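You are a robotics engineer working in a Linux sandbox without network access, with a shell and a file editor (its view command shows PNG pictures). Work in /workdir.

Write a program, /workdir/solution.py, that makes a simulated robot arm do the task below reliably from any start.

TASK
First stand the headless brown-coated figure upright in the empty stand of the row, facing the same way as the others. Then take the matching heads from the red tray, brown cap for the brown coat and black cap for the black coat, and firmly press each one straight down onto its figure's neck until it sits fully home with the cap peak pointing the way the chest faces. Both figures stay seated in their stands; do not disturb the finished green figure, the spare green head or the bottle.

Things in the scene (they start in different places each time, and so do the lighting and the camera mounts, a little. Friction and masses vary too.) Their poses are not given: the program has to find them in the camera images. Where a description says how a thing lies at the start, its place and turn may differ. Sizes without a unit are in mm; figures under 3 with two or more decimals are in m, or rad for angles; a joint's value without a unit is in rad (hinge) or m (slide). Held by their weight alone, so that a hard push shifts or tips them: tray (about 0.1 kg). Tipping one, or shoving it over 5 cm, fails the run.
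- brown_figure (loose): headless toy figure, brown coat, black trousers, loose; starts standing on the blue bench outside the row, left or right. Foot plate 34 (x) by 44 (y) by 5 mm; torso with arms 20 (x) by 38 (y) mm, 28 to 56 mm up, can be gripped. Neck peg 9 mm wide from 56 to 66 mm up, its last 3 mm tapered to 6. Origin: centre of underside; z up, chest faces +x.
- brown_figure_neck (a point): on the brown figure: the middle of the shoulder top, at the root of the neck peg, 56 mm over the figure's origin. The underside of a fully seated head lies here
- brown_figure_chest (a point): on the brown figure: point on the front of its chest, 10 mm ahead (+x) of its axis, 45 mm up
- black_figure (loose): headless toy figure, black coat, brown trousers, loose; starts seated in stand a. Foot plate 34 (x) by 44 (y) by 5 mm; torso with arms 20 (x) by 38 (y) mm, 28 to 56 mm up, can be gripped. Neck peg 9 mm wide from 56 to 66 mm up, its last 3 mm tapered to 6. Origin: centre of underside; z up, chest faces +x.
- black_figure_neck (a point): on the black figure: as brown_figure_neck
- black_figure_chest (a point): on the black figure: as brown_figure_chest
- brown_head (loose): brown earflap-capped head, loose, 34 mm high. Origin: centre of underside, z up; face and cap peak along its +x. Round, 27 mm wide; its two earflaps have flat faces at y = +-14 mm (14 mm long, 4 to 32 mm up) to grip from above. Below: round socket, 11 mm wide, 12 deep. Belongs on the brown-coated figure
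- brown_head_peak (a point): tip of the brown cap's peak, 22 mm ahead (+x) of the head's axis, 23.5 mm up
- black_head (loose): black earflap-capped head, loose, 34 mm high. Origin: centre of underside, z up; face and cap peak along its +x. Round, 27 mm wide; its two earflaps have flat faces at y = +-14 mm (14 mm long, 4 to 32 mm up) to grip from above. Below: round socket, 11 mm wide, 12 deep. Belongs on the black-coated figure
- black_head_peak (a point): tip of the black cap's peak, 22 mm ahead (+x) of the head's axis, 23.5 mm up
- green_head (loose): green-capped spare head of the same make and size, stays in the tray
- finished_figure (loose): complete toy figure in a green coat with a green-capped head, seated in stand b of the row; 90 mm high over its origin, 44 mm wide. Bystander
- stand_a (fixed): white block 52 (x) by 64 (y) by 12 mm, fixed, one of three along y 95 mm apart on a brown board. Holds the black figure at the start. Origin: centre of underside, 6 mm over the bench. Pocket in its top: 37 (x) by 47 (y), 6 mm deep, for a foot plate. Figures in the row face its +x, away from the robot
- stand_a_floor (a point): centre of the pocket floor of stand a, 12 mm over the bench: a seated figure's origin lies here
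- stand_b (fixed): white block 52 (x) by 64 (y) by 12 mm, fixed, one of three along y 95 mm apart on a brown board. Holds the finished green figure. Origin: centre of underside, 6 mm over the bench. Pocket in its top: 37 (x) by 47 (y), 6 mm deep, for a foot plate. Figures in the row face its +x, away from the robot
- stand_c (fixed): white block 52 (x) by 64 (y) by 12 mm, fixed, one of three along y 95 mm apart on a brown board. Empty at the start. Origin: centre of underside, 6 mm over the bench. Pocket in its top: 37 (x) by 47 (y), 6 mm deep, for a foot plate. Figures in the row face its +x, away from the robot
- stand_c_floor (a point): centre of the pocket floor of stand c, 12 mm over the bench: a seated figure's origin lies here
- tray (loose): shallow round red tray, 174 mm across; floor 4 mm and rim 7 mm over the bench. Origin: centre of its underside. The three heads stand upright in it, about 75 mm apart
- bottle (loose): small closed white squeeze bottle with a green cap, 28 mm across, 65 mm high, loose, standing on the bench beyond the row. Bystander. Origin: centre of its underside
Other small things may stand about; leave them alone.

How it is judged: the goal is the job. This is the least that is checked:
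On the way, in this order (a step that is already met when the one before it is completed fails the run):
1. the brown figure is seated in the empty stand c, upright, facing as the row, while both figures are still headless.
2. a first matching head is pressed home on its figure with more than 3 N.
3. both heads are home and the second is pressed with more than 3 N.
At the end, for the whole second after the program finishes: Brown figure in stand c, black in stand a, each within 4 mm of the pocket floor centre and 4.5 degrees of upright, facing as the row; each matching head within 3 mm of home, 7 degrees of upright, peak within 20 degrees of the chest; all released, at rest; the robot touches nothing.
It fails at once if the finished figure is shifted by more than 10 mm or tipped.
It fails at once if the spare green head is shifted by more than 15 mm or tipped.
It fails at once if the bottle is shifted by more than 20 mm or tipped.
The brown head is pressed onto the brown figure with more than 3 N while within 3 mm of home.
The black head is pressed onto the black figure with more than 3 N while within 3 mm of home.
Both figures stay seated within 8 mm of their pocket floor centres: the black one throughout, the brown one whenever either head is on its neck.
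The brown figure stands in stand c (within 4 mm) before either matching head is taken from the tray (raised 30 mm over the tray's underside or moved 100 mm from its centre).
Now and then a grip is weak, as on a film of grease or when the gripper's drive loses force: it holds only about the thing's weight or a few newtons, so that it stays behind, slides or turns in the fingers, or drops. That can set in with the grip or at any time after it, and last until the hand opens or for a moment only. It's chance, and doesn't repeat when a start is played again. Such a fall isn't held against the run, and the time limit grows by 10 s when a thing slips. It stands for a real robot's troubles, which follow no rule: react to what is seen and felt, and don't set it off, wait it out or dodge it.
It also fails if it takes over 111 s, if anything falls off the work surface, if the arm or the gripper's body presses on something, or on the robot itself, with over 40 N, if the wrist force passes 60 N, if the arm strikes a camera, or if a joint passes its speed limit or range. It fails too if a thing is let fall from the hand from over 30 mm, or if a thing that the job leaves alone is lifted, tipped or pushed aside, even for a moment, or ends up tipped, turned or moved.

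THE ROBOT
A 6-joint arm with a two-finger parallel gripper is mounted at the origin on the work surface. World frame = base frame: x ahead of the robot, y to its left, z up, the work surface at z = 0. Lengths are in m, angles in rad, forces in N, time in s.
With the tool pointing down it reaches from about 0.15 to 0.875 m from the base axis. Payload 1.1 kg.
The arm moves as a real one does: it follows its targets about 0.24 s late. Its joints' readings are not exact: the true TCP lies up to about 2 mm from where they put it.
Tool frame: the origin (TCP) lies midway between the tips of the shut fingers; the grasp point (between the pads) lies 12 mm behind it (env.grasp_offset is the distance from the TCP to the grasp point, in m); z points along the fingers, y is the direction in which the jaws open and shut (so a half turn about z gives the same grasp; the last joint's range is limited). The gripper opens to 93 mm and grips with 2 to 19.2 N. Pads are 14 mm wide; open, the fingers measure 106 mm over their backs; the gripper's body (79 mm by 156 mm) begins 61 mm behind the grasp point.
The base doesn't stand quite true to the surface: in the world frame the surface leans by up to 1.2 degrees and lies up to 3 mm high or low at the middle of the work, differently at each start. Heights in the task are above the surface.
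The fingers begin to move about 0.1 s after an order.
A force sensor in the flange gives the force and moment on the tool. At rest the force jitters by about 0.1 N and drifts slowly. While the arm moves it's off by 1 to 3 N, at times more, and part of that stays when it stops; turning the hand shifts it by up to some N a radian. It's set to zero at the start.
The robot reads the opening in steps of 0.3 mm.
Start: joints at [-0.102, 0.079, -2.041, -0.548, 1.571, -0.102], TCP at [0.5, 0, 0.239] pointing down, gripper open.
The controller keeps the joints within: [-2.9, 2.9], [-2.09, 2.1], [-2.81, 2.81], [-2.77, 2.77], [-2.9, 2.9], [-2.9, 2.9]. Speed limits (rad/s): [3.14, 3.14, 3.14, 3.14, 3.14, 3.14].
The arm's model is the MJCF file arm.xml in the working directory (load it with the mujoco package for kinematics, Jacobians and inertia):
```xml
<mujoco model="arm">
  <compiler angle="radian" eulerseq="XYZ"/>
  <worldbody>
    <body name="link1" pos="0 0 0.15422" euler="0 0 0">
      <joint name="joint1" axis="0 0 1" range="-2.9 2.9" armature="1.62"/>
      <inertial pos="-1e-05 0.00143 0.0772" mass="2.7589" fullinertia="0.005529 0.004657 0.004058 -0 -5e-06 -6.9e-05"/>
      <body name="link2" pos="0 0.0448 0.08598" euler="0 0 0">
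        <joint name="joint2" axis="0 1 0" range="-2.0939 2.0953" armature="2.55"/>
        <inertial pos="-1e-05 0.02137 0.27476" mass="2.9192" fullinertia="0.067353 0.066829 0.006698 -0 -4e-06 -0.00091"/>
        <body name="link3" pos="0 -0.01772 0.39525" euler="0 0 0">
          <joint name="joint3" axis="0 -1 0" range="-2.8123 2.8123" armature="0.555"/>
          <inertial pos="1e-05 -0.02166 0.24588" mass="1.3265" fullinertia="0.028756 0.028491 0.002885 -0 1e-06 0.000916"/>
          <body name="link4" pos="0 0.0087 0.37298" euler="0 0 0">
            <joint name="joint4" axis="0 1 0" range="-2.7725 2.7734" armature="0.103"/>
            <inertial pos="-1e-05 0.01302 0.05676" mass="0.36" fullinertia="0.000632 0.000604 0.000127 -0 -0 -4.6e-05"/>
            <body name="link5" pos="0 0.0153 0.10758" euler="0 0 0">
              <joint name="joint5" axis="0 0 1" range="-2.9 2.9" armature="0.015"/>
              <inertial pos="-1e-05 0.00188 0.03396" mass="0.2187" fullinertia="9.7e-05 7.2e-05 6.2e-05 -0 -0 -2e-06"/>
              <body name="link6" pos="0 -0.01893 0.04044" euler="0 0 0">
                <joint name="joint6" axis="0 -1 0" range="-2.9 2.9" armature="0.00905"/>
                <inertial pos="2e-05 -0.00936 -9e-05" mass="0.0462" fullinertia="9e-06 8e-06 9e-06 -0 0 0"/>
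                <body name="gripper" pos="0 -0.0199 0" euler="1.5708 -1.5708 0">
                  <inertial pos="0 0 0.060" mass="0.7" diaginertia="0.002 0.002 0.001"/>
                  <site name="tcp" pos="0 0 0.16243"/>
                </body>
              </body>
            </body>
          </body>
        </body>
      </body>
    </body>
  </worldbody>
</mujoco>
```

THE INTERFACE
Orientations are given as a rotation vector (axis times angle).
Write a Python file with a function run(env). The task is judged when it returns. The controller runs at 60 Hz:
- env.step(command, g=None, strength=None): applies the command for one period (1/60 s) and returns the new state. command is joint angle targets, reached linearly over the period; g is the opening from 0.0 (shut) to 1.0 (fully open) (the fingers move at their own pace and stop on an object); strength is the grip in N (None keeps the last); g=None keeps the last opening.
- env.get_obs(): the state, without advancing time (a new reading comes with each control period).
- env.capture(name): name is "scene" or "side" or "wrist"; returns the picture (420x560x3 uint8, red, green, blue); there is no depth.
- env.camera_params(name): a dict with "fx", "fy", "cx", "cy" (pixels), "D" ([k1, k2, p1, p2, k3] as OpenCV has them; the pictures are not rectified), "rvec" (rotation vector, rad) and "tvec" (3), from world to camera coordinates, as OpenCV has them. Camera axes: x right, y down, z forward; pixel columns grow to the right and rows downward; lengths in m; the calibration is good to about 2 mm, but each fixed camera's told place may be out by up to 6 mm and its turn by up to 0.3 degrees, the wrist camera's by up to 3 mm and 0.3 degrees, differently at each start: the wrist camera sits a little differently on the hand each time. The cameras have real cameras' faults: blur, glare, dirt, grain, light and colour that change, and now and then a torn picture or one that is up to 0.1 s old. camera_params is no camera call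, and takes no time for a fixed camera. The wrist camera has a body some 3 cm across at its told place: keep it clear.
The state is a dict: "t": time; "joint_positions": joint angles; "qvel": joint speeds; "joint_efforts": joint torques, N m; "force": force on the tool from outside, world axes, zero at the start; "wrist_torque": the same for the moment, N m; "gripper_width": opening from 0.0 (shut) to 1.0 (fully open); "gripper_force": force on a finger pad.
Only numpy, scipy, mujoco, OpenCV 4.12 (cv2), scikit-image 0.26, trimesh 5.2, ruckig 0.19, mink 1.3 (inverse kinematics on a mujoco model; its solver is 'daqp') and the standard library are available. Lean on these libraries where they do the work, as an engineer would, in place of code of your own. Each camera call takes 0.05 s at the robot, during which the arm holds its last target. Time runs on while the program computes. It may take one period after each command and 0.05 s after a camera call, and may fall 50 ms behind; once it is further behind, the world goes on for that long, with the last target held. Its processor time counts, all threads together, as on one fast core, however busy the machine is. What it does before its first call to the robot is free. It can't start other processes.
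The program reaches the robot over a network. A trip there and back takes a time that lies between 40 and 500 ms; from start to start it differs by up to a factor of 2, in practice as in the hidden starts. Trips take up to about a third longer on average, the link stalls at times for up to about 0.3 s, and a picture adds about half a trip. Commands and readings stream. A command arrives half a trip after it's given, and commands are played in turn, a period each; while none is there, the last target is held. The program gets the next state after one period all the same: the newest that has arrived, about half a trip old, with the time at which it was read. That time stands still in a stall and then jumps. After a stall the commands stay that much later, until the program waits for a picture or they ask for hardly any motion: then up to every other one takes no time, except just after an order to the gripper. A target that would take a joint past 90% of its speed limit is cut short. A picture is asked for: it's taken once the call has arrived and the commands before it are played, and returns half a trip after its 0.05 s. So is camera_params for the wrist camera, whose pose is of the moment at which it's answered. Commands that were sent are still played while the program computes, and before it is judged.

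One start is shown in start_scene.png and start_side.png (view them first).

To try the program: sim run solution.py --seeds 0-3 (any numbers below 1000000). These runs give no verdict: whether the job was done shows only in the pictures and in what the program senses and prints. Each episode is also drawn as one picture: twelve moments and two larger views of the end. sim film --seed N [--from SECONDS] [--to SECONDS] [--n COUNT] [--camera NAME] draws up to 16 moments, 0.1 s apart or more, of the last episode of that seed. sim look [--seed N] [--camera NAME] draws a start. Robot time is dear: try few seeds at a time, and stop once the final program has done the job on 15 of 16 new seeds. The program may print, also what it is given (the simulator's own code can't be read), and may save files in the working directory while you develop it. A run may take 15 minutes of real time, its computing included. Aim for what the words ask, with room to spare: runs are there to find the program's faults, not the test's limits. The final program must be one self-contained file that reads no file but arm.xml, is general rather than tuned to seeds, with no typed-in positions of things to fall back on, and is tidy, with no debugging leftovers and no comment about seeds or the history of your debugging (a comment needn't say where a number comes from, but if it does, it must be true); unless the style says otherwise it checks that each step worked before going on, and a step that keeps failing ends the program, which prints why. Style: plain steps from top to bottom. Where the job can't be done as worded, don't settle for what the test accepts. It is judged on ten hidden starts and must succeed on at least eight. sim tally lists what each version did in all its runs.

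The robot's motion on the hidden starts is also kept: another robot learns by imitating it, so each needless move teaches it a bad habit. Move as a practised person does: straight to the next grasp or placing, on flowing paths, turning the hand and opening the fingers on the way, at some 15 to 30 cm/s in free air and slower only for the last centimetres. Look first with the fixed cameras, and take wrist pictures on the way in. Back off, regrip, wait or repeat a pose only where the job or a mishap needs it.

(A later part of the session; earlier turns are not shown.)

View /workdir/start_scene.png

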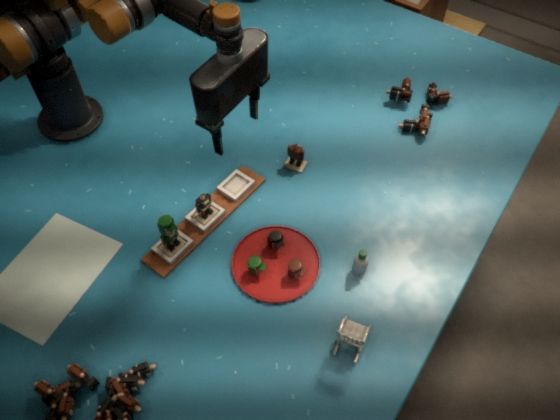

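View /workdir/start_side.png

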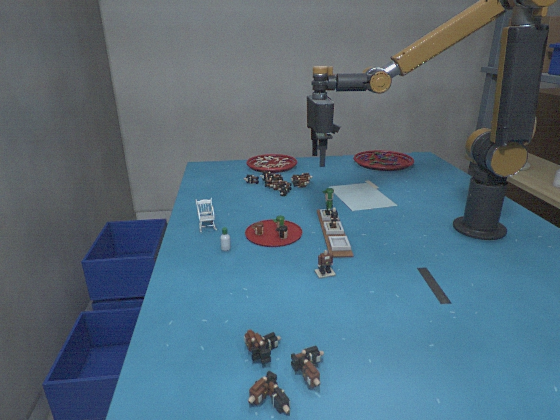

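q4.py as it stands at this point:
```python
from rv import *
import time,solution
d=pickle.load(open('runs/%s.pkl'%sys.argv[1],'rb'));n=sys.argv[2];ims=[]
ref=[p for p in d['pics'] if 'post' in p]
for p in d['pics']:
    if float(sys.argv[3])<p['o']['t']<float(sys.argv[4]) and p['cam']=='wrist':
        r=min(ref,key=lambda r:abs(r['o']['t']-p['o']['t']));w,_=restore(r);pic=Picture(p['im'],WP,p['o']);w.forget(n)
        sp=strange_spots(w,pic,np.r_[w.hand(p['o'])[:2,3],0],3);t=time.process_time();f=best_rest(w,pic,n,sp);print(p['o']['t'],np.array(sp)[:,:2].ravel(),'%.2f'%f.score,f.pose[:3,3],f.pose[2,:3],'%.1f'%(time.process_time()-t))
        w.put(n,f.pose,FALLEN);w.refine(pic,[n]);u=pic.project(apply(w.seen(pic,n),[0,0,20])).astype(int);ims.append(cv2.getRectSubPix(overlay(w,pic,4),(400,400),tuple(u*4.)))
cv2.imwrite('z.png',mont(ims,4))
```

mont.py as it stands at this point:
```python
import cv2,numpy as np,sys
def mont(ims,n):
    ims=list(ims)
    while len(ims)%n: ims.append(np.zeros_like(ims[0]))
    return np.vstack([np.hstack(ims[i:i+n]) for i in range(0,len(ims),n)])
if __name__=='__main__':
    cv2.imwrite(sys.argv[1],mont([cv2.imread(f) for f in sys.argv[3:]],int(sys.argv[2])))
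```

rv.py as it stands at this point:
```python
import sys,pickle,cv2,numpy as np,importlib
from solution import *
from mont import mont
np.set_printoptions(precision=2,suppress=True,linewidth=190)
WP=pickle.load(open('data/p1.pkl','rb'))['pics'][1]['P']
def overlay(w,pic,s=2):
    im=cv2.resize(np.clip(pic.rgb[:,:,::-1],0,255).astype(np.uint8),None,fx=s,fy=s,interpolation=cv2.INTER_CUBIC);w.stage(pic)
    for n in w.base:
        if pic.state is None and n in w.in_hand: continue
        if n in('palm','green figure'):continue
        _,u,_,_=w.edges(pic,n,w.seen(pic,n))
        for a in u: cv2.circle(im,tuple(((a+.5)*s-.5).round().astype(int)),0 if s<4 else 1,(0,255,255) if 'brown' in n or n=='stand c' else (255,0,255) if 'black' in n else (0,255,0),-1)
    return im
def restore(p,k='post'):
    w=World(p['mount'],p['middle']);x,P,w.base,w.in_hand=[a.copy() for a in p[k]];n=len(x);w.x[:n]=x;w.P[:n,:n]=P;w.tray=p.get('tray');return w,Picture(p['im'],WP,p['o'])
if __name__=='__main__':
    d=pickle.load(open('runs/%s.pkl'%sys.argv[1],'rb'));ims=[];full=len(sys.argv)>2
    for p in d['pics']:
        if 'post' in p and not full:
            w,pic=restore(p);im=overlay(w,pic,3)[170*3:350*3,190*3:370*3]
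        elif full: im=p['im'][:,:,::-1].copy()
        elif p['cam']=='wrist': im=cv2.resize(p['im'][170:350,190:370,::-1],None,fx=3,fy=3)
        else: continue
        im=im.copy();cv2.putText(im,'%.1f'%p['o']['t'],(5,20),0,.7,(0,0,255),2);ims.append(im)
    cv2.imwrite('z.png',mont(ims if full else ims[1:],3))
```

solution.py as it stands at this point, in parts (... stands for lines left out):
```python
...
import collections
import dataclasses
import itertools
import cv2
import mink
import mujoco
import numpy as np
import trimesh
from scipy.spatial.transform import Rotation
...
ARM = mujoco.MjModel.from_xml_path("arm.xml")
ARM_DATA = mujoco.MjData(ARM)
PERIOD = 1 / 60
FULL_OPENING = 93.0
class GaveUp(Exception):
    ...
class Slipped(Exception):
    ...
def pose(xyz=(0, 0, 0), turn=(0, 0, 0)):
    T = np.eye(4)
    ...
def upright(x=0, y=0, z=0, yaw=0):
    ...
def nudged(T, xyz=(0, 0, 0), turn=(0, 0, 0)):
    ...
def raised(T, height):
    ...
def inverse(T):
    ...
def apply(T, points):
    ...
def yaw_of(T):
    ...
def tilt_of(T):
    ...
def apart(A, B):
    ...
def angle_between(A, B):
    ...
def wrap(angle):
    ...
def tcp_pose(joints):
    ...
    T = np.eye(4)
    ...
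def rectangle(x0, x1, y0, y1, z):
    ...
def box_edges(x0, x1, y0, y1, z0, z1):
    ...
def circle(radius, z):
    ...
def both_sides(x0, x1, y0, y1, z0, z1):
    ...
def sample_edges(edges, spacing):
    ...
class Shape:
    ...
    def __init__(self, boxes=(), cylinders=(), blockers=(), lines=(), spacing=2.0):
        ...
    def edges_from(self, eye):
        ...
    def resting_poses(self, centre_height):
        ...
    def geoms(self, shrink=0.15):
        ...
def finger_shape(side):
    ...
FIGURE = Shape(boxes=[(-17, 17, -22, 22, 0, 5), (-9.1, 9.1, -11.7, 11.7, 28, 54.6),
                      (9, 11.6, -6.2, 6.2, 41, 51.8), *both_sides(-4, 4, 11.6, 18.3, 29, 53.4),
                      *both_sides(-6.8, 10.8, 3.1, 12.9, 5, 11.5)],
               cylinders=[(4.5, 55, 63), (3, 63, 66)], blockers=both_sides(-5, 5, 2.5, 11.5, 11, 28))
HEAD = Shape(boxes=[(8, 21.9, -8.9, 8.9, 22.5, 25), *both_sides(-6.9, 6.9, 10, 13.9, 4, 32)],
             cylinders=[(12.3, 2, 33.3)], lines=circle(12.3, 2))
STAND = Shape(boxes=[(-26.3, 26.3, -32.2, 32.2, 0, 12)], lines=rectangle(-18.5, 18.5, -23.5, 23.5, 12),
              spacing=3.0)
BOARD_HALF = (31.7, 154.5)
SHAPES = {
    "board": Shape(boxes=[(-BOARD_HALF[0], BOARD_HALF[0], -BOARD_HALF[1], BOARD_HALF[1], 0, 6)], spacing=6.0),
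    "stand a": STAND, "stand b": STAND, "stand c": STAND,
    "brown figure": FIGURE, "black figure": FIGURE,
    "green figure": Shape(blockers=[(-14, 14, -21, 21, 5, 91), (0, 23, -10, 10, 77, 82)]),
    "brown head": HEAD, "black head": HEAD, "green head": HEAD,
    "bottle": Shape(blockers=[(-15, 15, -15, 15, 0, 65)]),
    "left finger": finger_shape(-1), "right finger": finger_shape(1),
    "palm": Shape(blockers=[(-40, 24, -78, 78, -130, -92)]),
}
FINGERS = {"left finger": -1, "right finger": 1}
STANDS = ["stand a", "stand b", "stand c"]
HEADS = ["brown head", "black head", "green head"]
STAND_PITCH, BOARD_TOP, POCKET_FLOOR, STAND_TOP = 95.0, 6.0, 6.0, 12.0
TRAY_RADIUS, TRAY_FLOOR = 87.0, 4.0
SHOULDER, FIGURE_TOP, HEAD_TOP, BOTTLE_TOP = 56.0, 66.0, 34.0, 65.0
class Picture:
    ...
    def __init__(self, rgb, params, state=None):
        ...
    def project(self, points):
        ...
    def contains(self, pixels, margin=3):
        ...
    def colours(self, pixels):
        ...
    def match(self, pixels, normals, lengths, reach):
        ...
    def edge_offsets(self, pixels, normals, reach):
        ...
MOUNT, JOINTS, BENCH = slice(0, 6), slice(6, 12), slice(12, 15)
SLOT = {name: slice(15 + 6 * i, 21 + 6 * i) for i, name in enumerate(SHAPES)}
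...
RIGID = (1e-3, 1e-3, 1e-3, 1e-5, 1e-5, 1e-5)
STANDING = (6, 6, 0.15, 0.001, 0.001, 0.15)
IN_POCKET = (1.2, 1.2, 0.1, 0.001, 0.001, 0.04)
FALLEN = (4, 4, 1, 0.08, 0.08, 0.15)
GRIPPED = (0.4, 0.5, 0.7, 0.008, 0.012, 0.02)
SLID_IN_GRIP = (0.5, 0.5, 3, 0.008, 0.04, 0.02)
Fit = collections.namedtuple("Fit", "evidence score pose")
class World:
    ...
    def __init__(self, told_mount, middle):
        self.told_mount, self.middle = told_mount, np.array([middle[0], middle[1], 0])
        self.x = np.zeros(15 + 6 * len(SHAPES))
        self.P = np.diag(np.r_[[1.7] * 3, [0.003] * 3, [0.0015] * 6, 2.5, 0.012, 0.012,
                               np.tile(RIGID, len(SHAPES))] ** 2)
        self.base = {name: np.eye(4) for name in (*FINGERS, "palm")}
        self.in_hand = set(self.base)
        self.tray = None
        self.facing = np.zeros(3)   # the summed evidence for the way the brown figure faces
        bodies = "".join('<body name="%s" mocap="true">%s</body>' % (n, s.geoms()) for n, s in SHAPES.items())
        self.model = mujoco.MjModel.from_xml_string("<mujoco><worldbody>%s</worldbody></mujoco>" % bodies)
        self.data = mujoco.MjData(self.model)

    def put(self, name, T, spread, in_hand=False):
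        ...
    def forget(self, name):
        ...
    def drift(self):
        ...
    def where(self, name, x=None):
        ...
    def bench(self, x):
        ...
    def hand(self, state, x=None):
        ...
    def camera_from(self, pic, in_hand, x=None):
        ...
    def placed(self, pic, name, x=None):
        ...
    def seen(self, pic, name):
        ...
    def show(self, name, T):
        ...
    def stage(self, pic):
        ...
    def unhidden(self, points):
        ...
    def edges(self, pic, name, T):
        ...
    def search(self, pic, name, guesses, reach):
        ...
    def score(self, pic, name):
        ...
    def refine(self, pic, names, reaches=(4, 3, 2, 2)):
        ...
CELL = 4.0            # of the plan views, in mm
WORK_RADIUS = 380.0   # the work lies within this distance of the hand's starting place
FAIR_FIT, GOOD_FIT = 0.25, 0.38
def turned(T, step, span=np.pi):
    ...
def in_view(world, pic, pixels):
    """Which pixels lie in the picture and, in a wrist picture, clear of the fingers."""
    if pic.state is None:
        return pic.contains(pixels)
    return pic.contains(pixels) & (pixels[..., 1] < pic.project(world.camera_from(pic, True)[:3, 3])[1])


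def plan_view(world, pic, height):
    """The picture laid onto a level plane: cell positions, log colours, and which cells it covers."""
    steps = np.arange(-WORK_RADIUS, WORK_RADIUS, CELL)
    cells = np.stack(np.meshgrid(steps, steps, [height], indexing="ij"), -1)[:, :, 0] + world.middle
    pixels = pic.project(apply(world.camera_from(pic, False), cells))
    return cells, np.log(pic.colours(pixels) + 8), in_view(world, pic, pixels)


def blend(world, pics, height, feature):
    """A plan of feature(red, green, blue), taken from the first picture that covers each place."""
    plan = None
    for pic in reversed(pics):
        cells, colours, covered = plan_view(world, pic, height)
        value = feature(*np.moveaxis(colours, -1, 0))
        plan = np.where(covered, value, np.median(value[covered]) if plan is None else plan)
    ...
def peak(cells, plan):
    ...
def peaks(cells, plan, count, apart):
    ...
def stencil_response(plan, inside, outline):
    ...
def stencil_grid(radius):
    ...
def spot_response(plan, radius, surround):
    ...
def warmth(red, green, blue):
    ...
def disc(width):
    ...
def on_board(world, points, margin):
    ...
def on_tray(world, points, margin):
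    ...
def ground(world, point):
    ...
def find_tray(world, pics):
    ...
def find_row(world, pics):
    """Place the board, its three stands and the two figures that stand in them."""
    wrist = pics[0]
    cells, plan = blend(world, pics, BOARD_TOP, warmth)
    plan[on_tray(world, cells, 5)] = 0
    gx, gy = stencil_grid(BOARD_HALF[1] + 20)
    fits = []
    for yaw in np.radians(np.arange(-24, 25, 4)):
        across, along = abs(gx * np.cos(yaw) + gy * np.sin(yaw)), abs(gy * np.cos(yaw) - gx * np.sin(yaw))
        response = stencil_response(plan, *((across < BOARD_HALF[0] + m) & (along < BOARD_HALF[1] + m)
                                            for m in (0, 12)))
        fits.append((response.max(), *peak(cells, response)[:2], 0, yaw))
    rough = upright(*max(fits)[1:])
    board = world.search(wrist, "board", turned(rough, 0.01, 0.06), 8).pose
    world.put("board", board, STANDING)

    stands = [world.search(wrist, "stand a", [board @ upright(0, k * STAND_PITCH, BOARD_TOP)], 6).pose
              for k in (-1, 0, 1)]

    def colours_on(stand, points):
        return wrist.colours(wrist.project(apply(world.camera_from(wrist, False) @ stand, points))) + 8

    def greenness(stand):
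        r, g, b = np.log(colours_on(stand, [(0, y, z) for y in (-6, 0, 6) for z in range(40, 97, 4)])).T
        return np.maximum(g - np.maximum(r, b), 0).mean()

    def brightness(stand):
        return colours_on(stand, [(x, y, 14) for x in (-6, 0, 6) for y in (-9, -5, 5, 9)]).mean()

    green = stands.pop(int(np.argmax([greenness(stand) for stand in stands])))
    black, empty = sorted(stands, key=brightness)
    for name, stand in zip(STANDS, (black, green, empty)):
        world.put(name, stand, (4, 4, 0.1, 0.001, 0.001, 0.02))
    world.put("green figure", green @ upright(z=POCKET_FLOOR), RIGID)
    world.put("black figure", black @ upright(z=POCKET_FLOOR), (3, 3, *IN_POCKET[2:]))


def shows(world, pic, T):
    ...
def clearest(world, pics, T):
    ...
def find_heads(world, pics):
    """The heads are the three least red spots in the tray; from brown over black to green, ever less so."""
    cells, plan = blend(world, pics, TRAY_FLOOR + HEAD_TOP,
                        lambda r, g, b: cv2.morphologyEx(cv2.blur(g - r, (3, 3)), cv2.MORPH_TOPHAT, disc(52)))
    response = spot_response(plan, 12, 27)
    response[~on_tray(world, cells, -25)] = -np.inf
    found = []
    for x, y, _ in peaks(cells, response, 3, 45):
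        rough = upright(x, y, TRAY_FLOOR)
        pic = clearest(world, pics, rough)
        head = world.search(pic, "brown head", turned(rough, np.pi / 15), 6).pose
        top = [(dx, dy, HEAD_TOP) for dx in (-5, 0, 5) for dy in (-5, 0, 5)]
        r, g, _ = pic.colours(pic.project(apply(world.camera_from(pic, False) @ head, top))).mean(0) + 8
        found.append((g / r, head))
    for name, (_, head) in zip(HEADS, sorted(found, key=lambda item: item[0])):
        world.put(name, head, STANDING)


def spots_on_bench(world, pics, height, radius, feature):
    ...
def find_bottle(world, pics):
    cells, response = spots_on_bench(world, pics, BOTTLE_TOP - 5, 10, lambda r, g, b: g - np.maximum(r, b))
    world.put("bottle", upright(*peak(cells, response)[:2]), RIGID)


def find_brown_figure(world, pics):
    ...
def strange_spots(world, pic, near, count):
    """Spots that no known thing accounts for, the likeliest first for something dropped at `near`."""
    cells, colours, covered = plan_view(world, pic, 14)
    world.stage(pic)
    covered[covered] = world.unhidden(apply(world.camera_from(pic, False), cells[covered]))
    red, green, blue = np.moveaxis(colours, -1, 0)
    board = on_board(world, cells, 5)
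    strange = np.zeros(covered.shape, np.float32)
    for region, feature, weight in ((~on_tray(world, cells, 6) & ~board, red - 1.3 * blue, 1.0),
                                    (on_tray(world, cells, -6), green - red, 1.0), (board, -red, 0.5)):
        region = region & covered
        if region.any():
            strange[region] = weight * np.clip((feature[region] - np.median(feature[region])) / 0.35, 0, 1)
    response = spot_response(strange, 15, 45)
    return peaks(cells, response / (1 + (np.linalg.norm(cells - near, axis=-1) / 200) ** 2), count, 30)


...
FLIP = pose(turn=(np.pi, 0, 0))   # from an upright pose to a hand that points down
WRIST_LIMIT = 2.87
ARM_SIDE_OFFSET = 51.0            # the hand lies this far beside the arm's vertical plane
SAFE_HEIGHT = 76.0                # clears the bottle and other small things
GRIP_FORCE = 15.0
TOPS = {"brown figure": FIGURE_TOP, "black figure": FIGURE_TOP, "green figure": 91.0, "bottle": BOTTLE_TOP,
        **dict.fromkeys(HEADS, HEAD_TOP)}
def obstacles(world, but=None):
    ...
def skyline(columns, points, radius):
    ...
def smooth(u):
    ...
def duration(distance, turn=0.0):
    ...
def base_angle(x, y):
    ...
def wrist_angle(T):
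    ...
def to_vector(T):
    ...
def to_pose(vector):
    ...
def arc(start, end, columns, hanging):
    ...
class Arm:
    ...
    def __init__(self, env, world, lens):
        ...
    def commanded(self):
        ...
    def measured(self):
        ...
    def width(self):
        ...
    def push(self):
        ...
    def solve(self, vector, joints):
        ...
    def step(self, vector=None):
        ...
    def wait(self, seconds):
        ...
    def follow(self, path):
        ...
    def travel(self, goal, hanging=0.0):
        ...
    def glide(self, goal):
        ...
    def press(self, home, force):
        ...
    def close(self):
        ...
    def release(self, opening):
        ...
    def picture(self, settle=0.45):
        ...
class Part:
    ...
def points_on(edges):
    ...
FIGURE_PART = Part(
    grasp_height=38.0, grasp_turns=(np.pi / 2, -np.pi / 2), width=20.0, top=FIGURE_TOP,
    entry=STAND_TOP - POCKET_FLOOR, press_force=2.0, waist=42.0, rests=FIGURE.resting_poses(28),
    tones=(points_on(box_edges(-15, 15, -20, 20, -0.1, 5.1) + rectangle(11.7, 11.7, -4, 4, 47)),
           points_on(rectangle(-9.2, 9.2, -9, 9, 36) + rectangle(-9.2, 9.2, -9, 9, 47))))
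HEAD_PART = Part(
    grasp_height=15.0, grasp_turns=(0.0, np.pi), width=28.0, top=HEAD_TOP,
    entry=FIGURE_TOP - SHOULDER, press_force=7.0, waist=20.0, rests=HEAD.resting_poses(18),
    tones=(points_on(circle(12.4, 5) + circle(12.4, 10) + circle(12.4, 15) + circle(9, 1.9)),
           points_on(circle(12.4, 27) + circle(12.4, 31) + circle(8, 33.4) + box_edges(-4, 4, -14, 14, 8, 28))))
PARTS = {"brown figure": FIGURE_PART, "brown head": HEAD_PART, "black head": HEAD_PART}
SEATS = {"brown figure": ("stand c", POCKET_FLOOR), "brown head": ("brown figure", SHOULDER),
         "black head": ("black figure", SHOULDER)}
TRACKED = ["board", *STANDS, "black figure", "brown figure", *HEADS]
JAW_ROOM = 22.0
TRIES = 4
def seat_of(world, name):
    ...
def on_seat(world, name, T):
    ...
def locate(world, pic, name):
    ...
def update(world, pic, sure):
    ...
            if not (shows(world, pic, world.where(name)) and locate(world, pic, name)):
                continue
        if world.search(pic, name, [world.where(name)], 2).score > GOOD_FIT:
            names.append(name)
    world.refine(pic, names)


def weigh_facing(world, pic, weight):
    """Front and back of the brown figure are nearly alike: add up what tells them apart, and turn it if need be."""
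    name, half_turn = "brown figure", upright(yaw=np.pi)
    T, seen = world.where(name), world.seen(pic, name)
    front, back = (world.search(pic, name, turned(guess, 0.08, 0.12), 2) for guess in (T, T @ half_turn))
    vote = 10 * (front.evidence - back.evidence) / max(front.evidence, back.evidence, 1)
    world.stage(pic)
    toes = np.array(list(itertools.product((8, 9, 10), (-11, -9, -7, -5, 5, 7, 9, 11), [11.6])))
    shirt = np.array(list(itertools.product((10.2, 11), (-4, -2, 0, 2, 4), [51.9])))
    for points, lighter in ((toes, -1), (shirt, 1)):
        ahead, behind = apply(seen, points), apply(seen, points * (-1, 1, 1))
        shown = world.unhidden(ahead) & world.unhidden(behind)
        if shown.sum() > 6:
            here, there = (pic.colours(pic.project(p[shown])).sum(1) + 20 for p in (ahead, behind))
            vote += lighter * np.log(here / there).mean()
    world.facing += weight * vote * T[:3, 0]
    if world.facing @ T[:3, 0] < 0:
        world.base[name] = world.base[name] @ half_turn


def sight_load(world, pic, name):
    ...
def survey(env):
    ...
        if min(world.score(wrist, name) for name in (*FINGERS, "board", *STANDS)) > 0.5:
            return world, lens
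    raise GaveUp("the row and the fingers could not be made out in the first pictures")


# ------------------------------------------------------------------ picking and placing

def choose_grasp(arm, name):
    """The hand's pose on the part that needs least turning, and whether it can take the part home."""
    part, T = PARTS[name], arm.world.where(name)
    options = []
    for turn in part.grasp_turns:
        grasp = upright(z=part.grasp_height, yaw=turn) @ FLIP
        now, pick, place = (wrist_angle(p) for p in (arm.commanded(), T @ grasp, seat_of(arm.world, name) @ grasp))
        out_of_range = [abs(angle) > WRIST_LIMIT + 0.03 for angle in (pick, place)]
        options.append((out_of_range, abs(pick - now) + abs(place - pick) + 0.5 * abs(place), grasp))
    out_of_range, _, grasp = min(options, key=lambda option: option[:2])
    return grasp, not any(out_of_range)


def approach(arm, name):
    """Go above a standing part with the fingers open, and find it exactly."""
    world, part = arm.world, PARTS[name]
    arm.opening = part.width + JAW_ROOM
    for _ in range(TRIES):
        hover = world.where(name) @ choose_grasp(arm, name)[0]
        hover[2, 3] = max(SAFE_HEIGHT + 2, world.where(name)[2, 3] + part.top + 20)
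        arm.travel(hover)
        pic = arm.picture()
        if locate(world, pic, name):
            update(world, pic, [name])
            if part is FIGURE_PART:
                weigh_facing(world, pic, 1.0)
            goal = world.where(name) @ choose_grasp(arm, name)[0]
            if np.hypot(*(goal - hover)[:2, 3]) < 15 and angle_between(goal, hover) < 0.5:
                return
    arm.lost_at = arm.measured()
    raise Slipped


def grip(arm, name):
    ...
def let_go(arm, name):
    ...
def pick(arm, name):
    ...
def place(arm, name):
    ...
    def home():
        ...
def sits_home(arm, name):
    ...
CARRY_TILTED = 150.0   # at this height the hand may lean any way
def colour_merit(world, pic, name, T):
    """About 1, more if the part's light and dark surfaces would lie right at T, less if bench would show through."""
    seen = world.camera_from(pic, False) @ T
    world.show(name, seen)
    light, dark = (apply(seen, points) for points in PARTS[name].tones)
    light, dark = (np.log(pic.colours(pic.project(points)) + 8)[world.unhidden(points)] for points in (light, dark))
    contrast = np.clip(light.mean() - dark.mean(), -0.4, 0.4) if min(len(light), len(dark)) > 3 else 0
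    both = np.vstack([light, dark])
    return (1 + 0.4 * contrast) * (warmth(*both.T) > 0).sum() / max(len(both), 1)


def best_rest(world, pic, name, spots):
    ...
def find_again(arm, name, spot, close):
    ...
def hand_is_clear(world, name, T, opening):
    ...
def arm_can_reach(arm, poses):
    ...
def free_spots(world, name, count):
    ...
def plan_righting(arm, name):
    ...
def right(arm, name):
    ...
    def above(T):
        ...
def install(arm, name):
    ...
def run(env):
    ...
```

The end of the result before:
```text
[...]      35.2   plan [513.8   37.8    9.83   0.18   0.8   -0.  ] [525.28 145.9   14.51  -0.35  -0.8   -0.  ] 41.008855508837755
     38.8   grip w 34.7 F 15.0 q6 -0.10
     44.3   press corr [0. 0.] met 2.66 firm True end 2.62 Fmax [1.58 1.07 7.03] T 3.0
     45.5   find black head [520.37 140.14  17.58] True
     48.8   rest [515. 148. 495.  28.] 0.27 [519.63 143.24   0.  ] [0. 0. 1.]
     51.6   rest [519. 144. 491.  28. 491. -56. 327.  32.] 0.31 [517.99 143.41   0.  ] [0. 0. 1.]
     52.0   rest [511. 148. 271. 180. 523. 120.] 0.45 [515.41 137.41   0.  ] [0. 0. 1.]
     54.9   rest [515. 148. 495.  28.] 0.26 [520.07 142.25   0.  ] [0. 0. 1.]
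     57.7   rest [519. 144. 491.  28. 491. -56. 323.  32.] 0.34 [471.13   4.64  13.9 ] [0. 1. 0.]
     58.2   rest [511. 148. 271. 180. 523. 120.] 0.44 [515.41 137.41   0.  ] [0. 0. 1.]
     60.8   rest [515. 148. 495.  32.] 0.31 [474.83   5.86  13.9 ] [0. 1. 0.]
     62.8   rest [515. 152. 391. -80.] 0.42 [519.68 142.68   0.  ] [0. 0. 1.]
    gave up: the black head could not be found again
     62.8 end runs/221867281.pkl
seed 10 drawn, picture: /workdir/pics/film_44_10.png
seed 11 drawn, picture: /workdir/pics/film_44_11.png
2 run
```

```bash
cd /workdir; python - <<'E'
s=open('solution.py').read()
def rep(a,b):
    global s
    assert a in s,a
    s=s.replace(a,b)
rep('''    both = np.vstack([light, dark])
    return (1 + 0.4 * contrast) * (warmth(*both.T) > 0).sum() / max(len(both), 1)''','''    red, _, blue = (np.vstack([light, dark]) - np.median(np.log(pic.rgb[::8, ::8] + 8), axis=(0, 1))).T
    unlike_bench = (red - blue > 0.15) | (blue < -0.6)
    return (1 + 0.4 * contrast) * unlike_bench.sum() / max(len(red), 1)''')
rep("np.log(pic.rgb[::8, ::8] + 8), axis=(0, 1))).T","around, axis=0)).T")
rep('''    red, _, blue = (np.vstack(''','''    around = np.log(pic.rgb[::8, ::8].reshape(-1, 3) + 8)
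    around = around[around[:, 2] >= np.minimum(around[:, 0], around[:, 2].max())]   # the bench is the blue in it
    red, _, blue = (np.vstack(''')
rep("around = around[around[:, 2] >= np.minimum(around[:, 0], around[:, 2].max())]   # the bench is the blue in it","around = around[np.argsort(around[:, 0] - around[:, 2])[:len(around) // 2]]   # the bluer half: bench")
open('solution.py','w').write(s)
E
export OMP_NUM_THREADS=1; python q4.py 221868044 "black head" 27 66; cp z.png z1.png; python q4.py 221867281 "black head" 31 56; cp z.png z2.png; python q4.py 221564230 "brown figure" 7 42; cp z.png z3.png;  python q4.py 220917292 "brown head" 16 36; python mont.py z.png 1 z1.png z2.png z3.png z.png
```

View /workdir/z.png

```text
28.4333 [ 423.82  132.04  331.82 -195.96  295.82 -199.96] 0.58 [424.89 152.11  13.9 ] [ 0. -1.  0.] 0.6
30.7917 [423.82 132.04 399.82 204.04 399.82 236.04] 0.57 [425.06 150.78  13.9 ] [ 0. -1.  0.] 0.7
43.1917 [575.82  68.04 475.82  28.04 475.82 192.04] 0.76 [575.83  81.37  13.9 ] [ 0. -1.  0.] 0.7
57.5667 [575.82  84.04 451.82  96.04 491.82  92.04] 0.68 [578.42  80.23   0.  ] [0. 0. 1.] 0.7
60.2083 [575.82  80.04 399.82 212.04 475.82  -7.96] 0.65 [577.97  81.3   33.3 ] [ 0.  0. -1.] 0.6
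64.0667 [575.82  64.04 375.82  48.04 323.82  48.04] 0.70 [576.59  79.23   0.  ] [0. 0. 1.] 0.6
32.7167 [ 515.37   32.08  483.37  -67.92  359.37 -143.92] 0.64 [498.59  26.14  13.9 ] [0. 1. 0.] 0.6
34.525 [515.37  32.08 491.37 -59.92 491.37 -27.92] 0.56 [499.25  27.67  13.9 ] [0. 1. 0.] 0.7
47.5333 [515.37 148.08 495.37  28.08 495.37 -51.92] 0.62 [519.63 143.24   0.  ] [0. 0. 1.] 0.7
50.45 [519.37 144.08 491.37  28.08 327.37  32.08] 0.54 [517.99 143.41   0.  ] [0. 0. 1.] 0.6
53.8667 [515.37 148.08 495.37  28.08 491.37 -55.92] 0.59 [520.07 142.25   0.  ] [0. 0. 1.] 0.7
8.625 [ 519.84  -35.96  551.84  -63.96  331.84 -187.96] 0.54 [516.03 -30.67  17.46] [-0.99  0.   -0.11] 0.6
12.0667 [519.84 -31.96 551.84 -63.96 723.84  64.04] 0.58 [515.97 -30.13  17.46] [-0.99  0.   -0.11] 1.2
27.35 [ 383.84 -123.96  351.84 -103.96  331.84 -203.96] 0.61 [351.06 -93.34  17.46] [-0.99  0.   -0.11] 1.1
41.025 [ 367.84 -103.96  331.84 -203.96  335.84 -247.96] 0.68 [ 362.47 -108.01    0.  ] [0. 0. 1.] 1.0
18.1417 [ 531.82 -199.96  551.82 -363.96  519.82 -123.96] 0.57 [ 547.4  -208.96   12.2 ] [1. 0. 0.] 0.6
20.0833 [ 519.82 -207.96  551.82 -367.96  507.82 -235.96] 0.43 [ 546.68 -210.23   12.2 ] [1. 0. 0.] 0.8
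21.875 [ 531.82 -207.96  555.82 -363.96  535.82 -131.96] 0.46 [ 547.22 -210.15   12.2 ] [1. 0. 0.] 0.8
35.125 [ 315.82 -115.96  435.82  -99.96  251.82  -39.96] 0.60 [ 330.18 -125.52   13.9 ] [0. 1. 0.] 0.8
```

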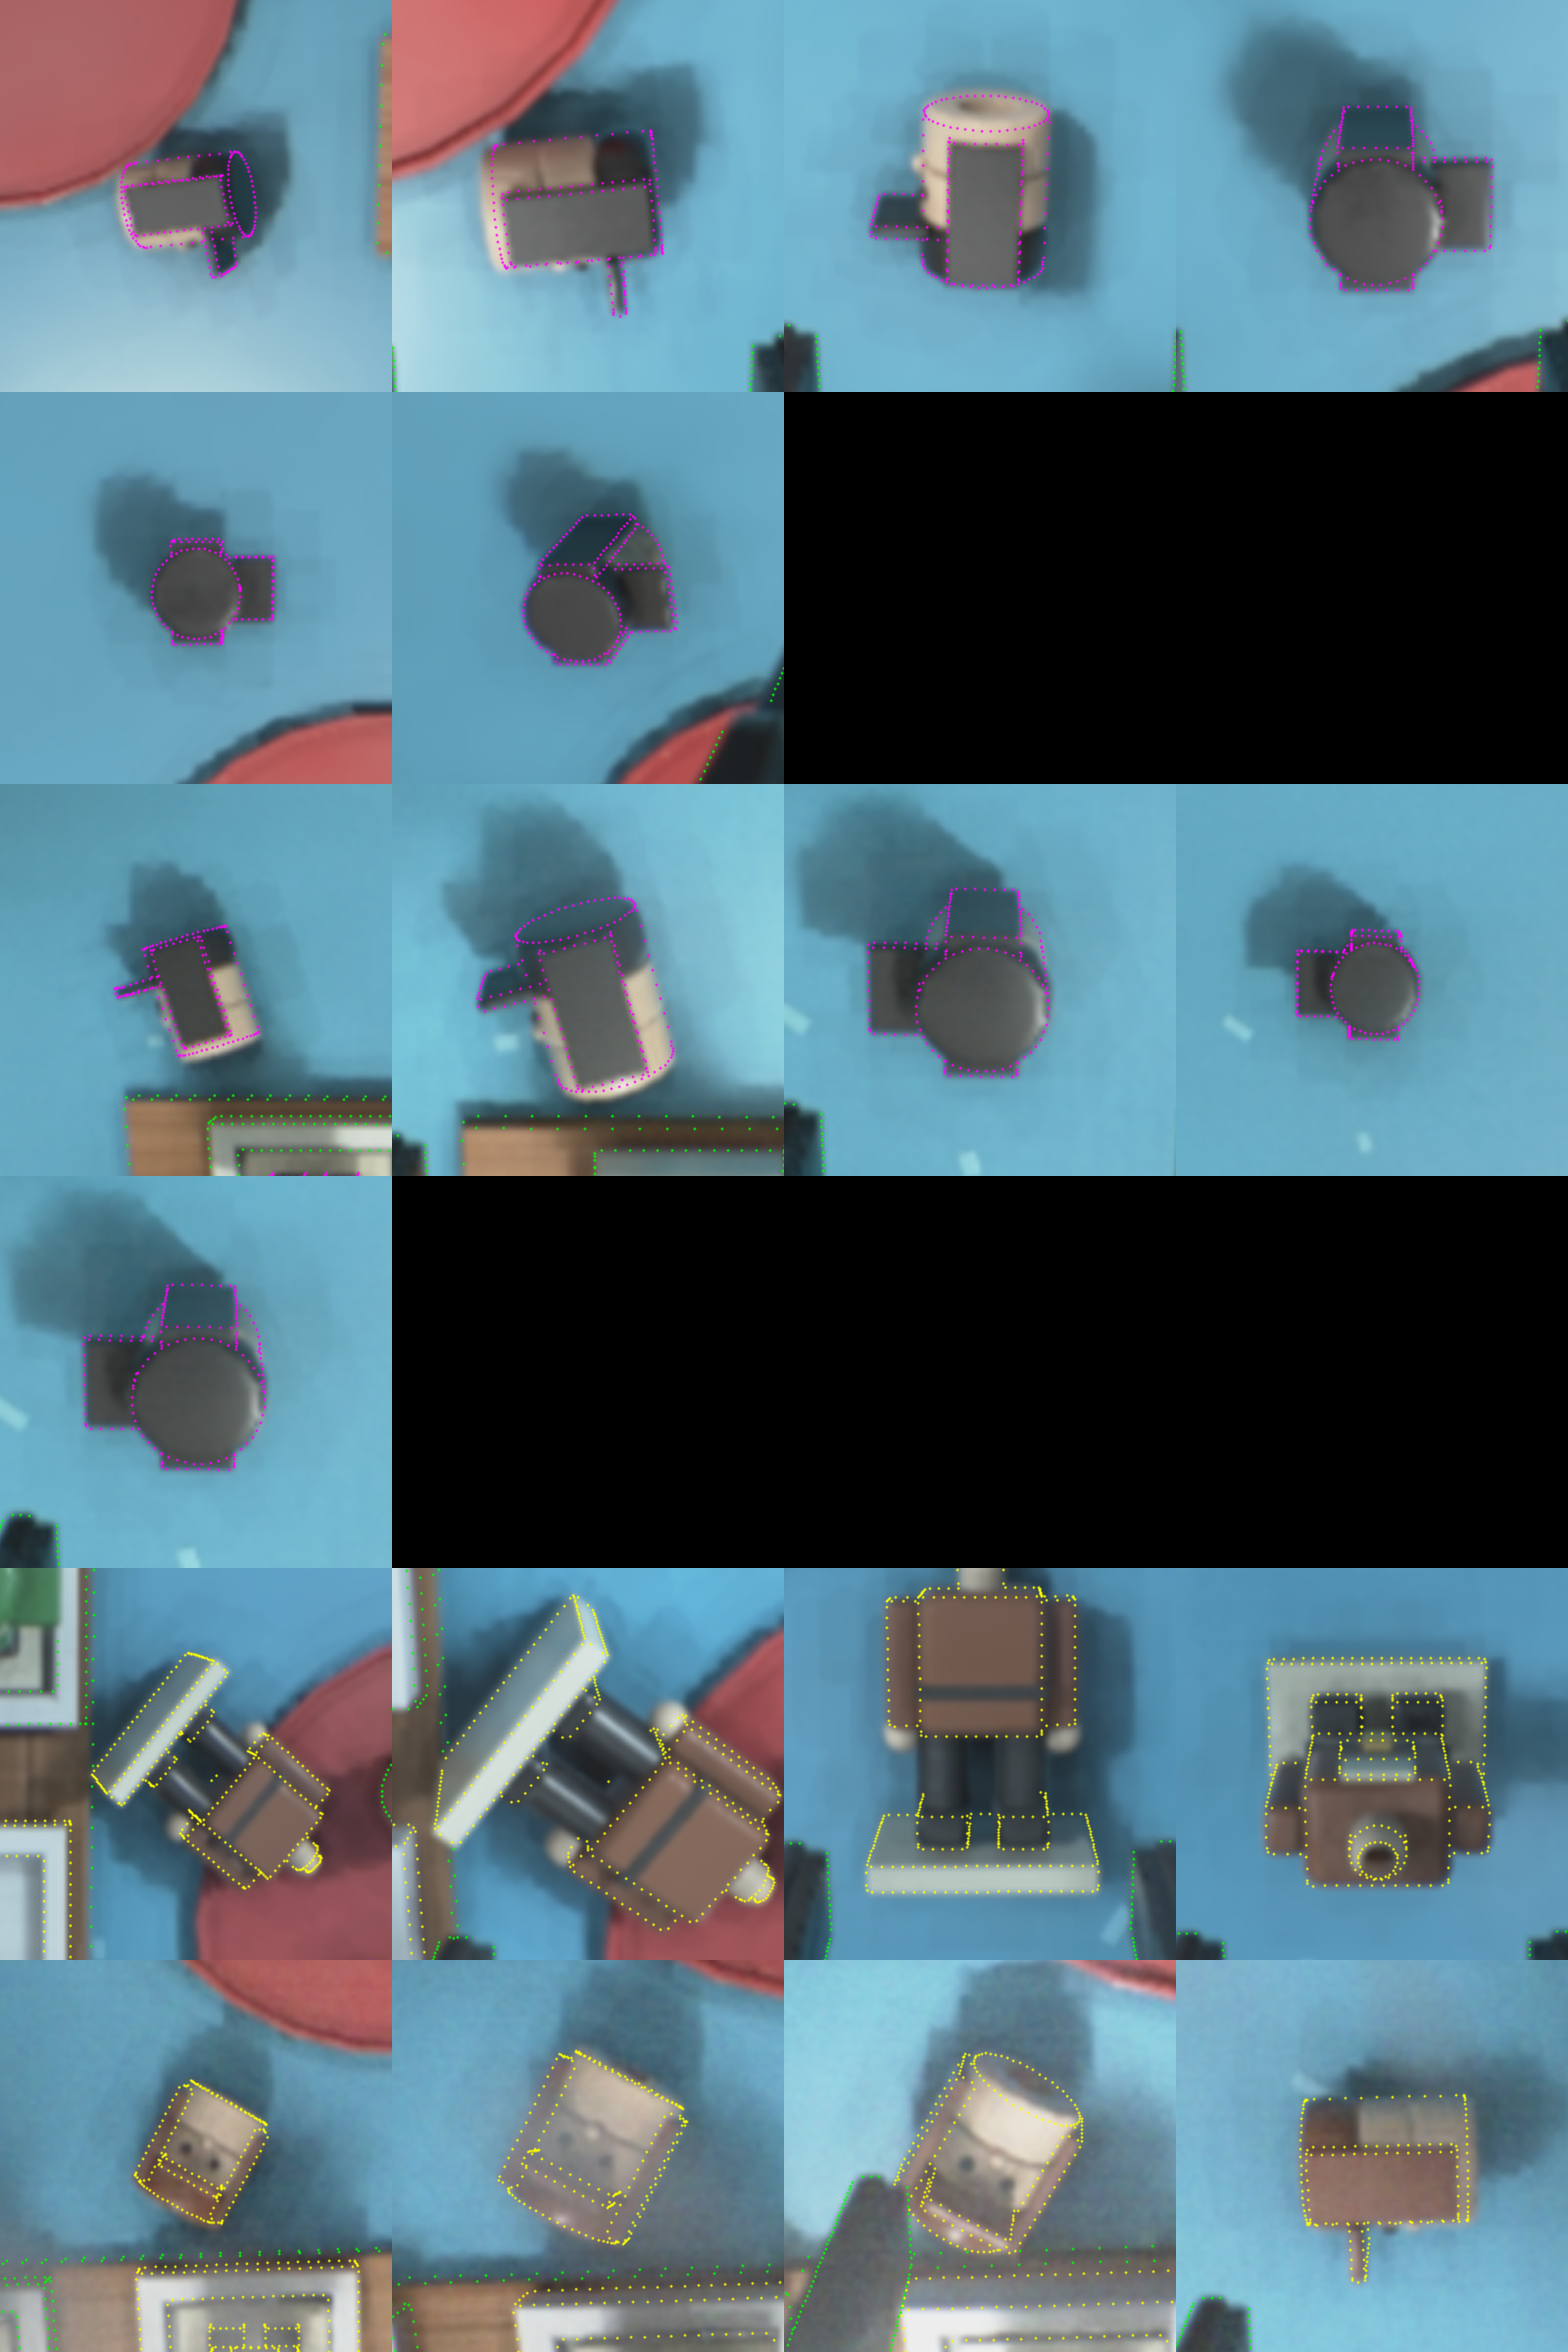

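```bash
cd /workdir; cat > q6.py <<'E'
import glob,pickle,solution
from rv import *
src=open('solution.py').read()
src=src.replace("    green = stands.pop(","    print('green',np.sort([greenness(s) for s in stands]),'bright',np.sort([brightness(s) for s in stands]).round(),end=' ')\n    green = stands.pop(")
src=src.replace("    for name, (_, head) in zip(HEADS","    print('g/r',np.sort([f[0] for f in found]),end=' ')\n    for name, (_, head) in zip(HEADS")
G={};exec(src,G)
for i,f in enumerate(sorted(glob.glob('data/st_*'))):
    d=pickle.load(open(f,'rb'))
    class E:
        def get_obs(s):return d['obs']
        def capture(s,n):return d[n]
        def camera_params(s,n):return WP if n=='wrist' else d[n+'_p']
    print(i,end=' ');w,l=G['survey'](E());arm=G['Arm'](E(),w,l);w.put('brown figure',G['seat_of'](w,'brown figure'),RIGID);o=[]
    for n in HEADS[:2]:
        g,ok=G['choose_grasp'](arm,n);o.append(('F' if g[0,0]>0 else 'R')+('' if ok else '!'))
    gp=w.where('green figure')
    print(o,'bottle',w.where('bottle')[:2,3].round(),'dgreen %d'%min(np.hypot(*(w.where(n)-gp)[:2,3]) for n in HEADS[:2]),'row',w.where('board')[:2,3].round())
E
OMP_NUM_THREADS=1 python q6.py
```

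```text
0 green [0.   0.01 0.29] bright [ 70.  83. 191.] g/r [0.6  1.01 1.33] ['F', 'F'] bottle [575.   0.] dgreen 154 row [462.  90.]
1 green [0.   0.   0.28] bright [ 63.  68. 190.] g/r [0.71 0.99 1.55] ['F', 'F'] bottle [279. 248.] dgreen 141 row [466.  25.]
2 green [0.01 0.01 0.31] bright [ 87.  91. 236.] g/r [0.75 1.03 1.51] ['F', 'F'] bottle [739.  20.] dgreen 292 row [468.  -0.]
3 green [0.   0.   0.38] bright [ 87.  91. 188.] g/r [0.76 0.95 1.51] ['F', 'R'] bottle [663.  80.] dgreen 266 row [417. -90.]
4 green [0.   0.   0.26] bright [ 83.  93. 224.] g/r [0.75 1.03 1.37] ['F', 'F'] bottle [740.  52.] dgreen 259 row [ 472. -118.]
5 green [0.   0.   0.31] bright [ 96. 102. 201.] g/r [0.84 1.11 1.67] ['F', 'F'] bottle [696.  28.] dgreen 164 row [469.   3.]
6 green [0.   0.   0.23] bright [ 82.  86. 213.] g/r [0.83 1.01 1.41] ['F', 'F'] bottle [739. 132.] dgreen 211 row [425.  35.]
7 green [0.   0.   0.24] bright [ 64.  79. 209.] g/r [0.83 1.   1.43] ['F', 'F'] bottle [ 616. -152.] dgreen 344 row [438.  70.]
8 green [0.   0.   0.33] bright [ 79.  79. 219.] g/r [0.8  1.01 1.43] ['F', 'F'] bottle [744.  24.] dgreen 153 row [429. -77.]
9 green [0.01 0.02 0.22] bright [ 70.  97. 232.] g/r [0.75 1.04 1.6 ] ['F', 'F'] bottle [731. -16.] dgreen 167 row [440. -90.]
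10 green [0.   0.01 0.27] bright [ 63.  75. 163.] g/r [0.75 1.03 1.46] ['F', 'F'] bottle [556.  64.] dgreen 131 row [450.  36.]
11 green [0.   0.   0.38] bright [ 89.  94. 217.] g/r [0.74 1.02 1.57] ['F', 'F'] bottle [ 628. -348.] dgreen 232 row [482. -14.]
12 green [0.   0.   0.38] bright [ 93.  99. 207.] g/r [0.76 0.99 1.45] ['F', 'F'] bottle [527.  60.] dgreen 201 row [ 442. -125.]
13 green [0.   0.   0.12] bright [109. 124. 226.] g/r [0.94 1.06 1.39] ['F', 'F'] bottle [727.  16.] dgreen 132 row [462.  25.]
14 green [0.   0.   0.36] bright [ 72.  78. 204.] g/r [0.74 1.02 1.53] ['F', 'F'] bottle [532.  36.] dgreen 151 row [428. -89.]
15 green [0.   0.01 0.28] bright [ 63.  65. 174.] g/r [0.7  0.96 1.3 ] ['R', 'F'] bottle [563.  80.] dgreen 384 row [ 423. -110.]
16 green [0.01 0.02 0.22] bright [ 71.  84. 144.] g/r [0.81 1.02 1.53] ['F', 'R!'] bottle [719.  16.] dgreen 146 row [503.  10.]
17 green [0.   0.   0.21] bright [ 54.  66. 202.] g/r [0.75 1.04 1.58] ['R', 'F'] bottle [576.  56.] dgreen 198 row [428.   0.]
18 green [0.01 0.01 0.22] bright [ 57.  64. 159.] g/r [0.92 1.04 1.24] ['R!', 'F'] bottle [708.   8.] dgreen 457 row [480. 117.]
19 green [0.  0.  0.3] bright [ 59.  83. 173.] g/r [0.66 0.99 1.34] ['F', 'R'] bottle [596.  20.] dgreen 135 row [494. 109.]
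20 green [0.   0.   0.25] bright [ 68.  86. 184.] g/r [0.79 1.01 1.3 ] ['F', 'F'] bottle [748. -32.] dgreen 266 row [469. -89.]
21 green [0.  0.  0.3] bright [125. 129. 245.] g/r [0.73 1.   1.53] ['F', 'F'] bottle [571.  64.] dgreen 250 row [462.  11.]
22 green [0.   0.   0.35] bright [111. 121. 246.] g/r [0.71 0.99 1.56] ['F', 'F'] bottle [ 727. -180.] dgreen 209 row [453.  -8.]
23 green [0.   0.   0.28] bright [ 78. 101. 190.] g/r [0.73 0.87 1.22] ['R', 'F'] bottle [683. -16.] dgreen 317 row [445.  22.]
```

```bash
cd /workdir; python - <<'E'
s=open('solution.py').read()
def rep(a,b):
    global s
    assert a in s,a
    s=s.replace(a,b)
rep('''    cells, response = spots_on_bench(world, pics, BOTTLE_TOP - 5, 10, lambda r, g, b: g - np.maximum(r, b))
''','''    cells, response = spots_on_bench(world, pics, BOTTLE_TOP - 5, 10, greenness)
''')
rep('''def disc(''','''def greenness(red, green, blue):
    return np.maximum(green - np.maximum(red, blue), 0)


def disc(''')
rep('''    def greenness(stand):
        r, g, b = np.log(colours_on(stand, [(0, y, z) for y in (-6, 0, 6) for z in range(40, 97, 4)])).T
        return np.maximum(g - np.maximum(r, b), 0).mean()

    def brightness(stand):
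        return colours_on(stand, [(x, y, 14) for x in (-6, 0, 6) for y in (-9, -5, 5, 9)]).mean()

    green = stands.pop(int(np.argmax([greenness(stand) for stand in stands])))
    black, empty = sorted(stands, key=brightness)
''','''    above = [(0, y, z) for y in (-6, 0, 6) for z in range(40, 97, 4)]
    pocket = [(x, y, 14) for x in (-6, 0, 6) for y in (-9, -5, 5, 9)]
    green = stands.pop(np.argmax([greenness(*colours_at(world, wrist, stand, above).T).mean() for stand in stands]))
    black, empty = sorted(stands, key=lambda stand: colours_at(world, wrist, stand, pocket).mean())
''')
rep('''    def colours_on(stand, points):
        return wrist.colours(wrist.project(apply(world.camera_from(wrist, False) @ stand, points))) + 8

''','')
rep('''def plan_view(''','''def colours_at(world, pic, T, points):
    """The log colours at points of a thing that stands at T."""
    return np.log(pic.colours(pic.project(apply(world.camera_from(pic, False) @ T, points))) + 8)


def cap_hue(world, pic, T):
    """Green over red on top of a head: least for the brown cap, most for the green."""
    red, green, _ = colours_at(world, pic, T, list(itertools.product((-5, 0, 5), (-5, 0, 5), [HEAD_TOP]))).mean(0)
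    return green - red


def plan_view(''')
rep('''    pixels = pic.project(apply(world.camera_from(pic, False), cells))
    return cells, np.log(pic.colours(pixels) + 8), in_view(world, pic, pixels)
''','''    pixels = pic.project(apply(world.camera_from(pic, False), cells))
    return cells, np.log(pic.colours(pixels) + 8), in_view(world, pic, pixels)


def mask_known(world, pic, cells, covered):
    """Those of the covered cells that no known thing hides."""
    world.stage(pic)
    clear = covered.copy()
    clear[covered] = world.unhidden(apply(world.camera_from(pic, False), cells[covered]))
    return clear
''')
rep('''    world.stage(pic)
    covered[covered] = world.unhidden(apply(world.camera_from(pic, False), cells[covered]))
''','''    covered = mask_known(world, pic, cells, covered)
''')
rep('''        top = [(dx, dy, HEAD_TOP) for dx in (-5, 0, 5) for dy in (-5, 0, 5)]
        r, g, _ = pic.colours(pic.project(apply(world.camera_from(pic, False) @ head, top))).mean(0) + 8
        found.append((g / r, head))
    for name, (_, head) in zip(HEADS, sorted(found, key=lambda item: item[0])):
        world.put(name, head, STANDING)
''','''        found.append((cap_hue(world, pic, head), head))
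    for name, (hue, head) in zip(HEADS, sorted(found, key=lambda item: item[0])):
        world.put(name, head, STANDING)
        world.hues[name] = [hue]
''')
rep('"""The heads are the three least red spots in the tray; from brown over black to green, ever less so."""','"""The heads are the three least red spots in the tray."""')
rep("        self.tray = None\n","        self.tray = None            # x and y of its centre\n        self.hues = {}              # each head's cap colour, as seen in each picture\n")
rep('''def weigh_facing(''','''def weigh_caps(world, pic):
    """Glare can make the brown cap look grey: add another sight of the caps, and swap the two if need be."""
    brown, black = HEADS[:2]
    poses = {name: world.where(name) for name in (brown, black)}
    if not all(on_tray(world, T[:3, 3], 0) for T in poses.values()):
        return
    for name, T in poses.items():
        if shows(world, pic, T):
            world.hues[name].append(cap_hue(world, pic, T))
    if np.mean(world.hues[brown]) > np.mean(world.hues[black]):
        world.hues[brown], world.hues[black] = world.hues[black], world.hues[brown]
        world.put(brown, poses[black], STANDING)
        world.put(black, poses[brown], STANDING)


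def weigh_facing(''')
rep('''                weigh_facing(world, pic, 1.0)
''','''                weigh_facing(world, pic, 1.0)
            weigh_caps(world, pic)
''')
open('solution.py','w').write(s)
s=open('q6.py').read()
s='\n'.join(l for l in s.split('\n') if not l.startswith('src=src'))
open('q6.py','w').write(s)
E
OMP_NUM_THREADS=1 python q6.py
```

```text
0 ['F', 'F'] bottle [763.   8.] dgreen 154 row [462.  90.]
1 ['F', 'F'] bottle [279. 248.] dgreen 141 row [466.  25.]
2 ['F', 'F'] bottle [739.  20.] dgreen 292 row [468.  -0.]
3 ['F', 'R'] bottle [663.  84.] dgreen 266 row [417. -90.]
4 ['F', 'F'] bottle [740.  52.] dgreen 259 row [ 472. -118.]
5 ['F', 'F'] bottle [696.  28.] dgreen 164 row [469.   3.]
6 ['F', 'F'] bottle [731.   4.] dgreen 211 row [425.  35.]
7 ['F', 'F'] bottle [748. -20.] dgreen 344 row [438.  70.]
8 ['F', 'F'] bottle [744.  24.] dgreen 153 row [429. -77.]
9 ['F', 'F'] bottle [731. -16.] dgreen 167 row [440. -90.]
10 ['F', 'F'] bottle [740.   0.] dgreen 131 row [450.  36.]
11 ['F', 'F'] bottle [728.  -8.] dgreen 232 row [482. -14.]
12 ['F', 'F'] bottle [755.   0.] dgreen 201 row [ 442. -125.]
13 ['F', 'F'] bottle [727.  16.] dgreen 132 row [462.  25.]
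14 ['F', 'F'] bottle [756.  12.] dgreen 151 row [428. -89.]
15 ['R', 'F'] bottle [699. -24.] dgreen 384 row [ 423. -110.]
16 ['F', 'R!'] bottle [719.  16.] dgreen 146 row [503.  10.]
17 ['R', 'F'] bottle [716. -20.] dgreen 198 row [428.   0.]
18 ['R!', 'F'] bottle [708.   8.] dgreen 457 row [480. 117.]
19 ['F', 'R'] bottle [708. -28.] dgreen 135 row [494. 109.]
20 ['F', 'F'] bottle [748. -32.] dgreen 266 row [469. -89.]
21 ['F', 'F'] bottle [723. -12.] dgreen 250 row [462.  11.]
22 ['F', 'F'] bottle [735. -12.] dgreen 209 row [453.  -8.]
23 ['R', 'F'] bottle [683. -16.] dgreen 317 row [445.  22.]
```

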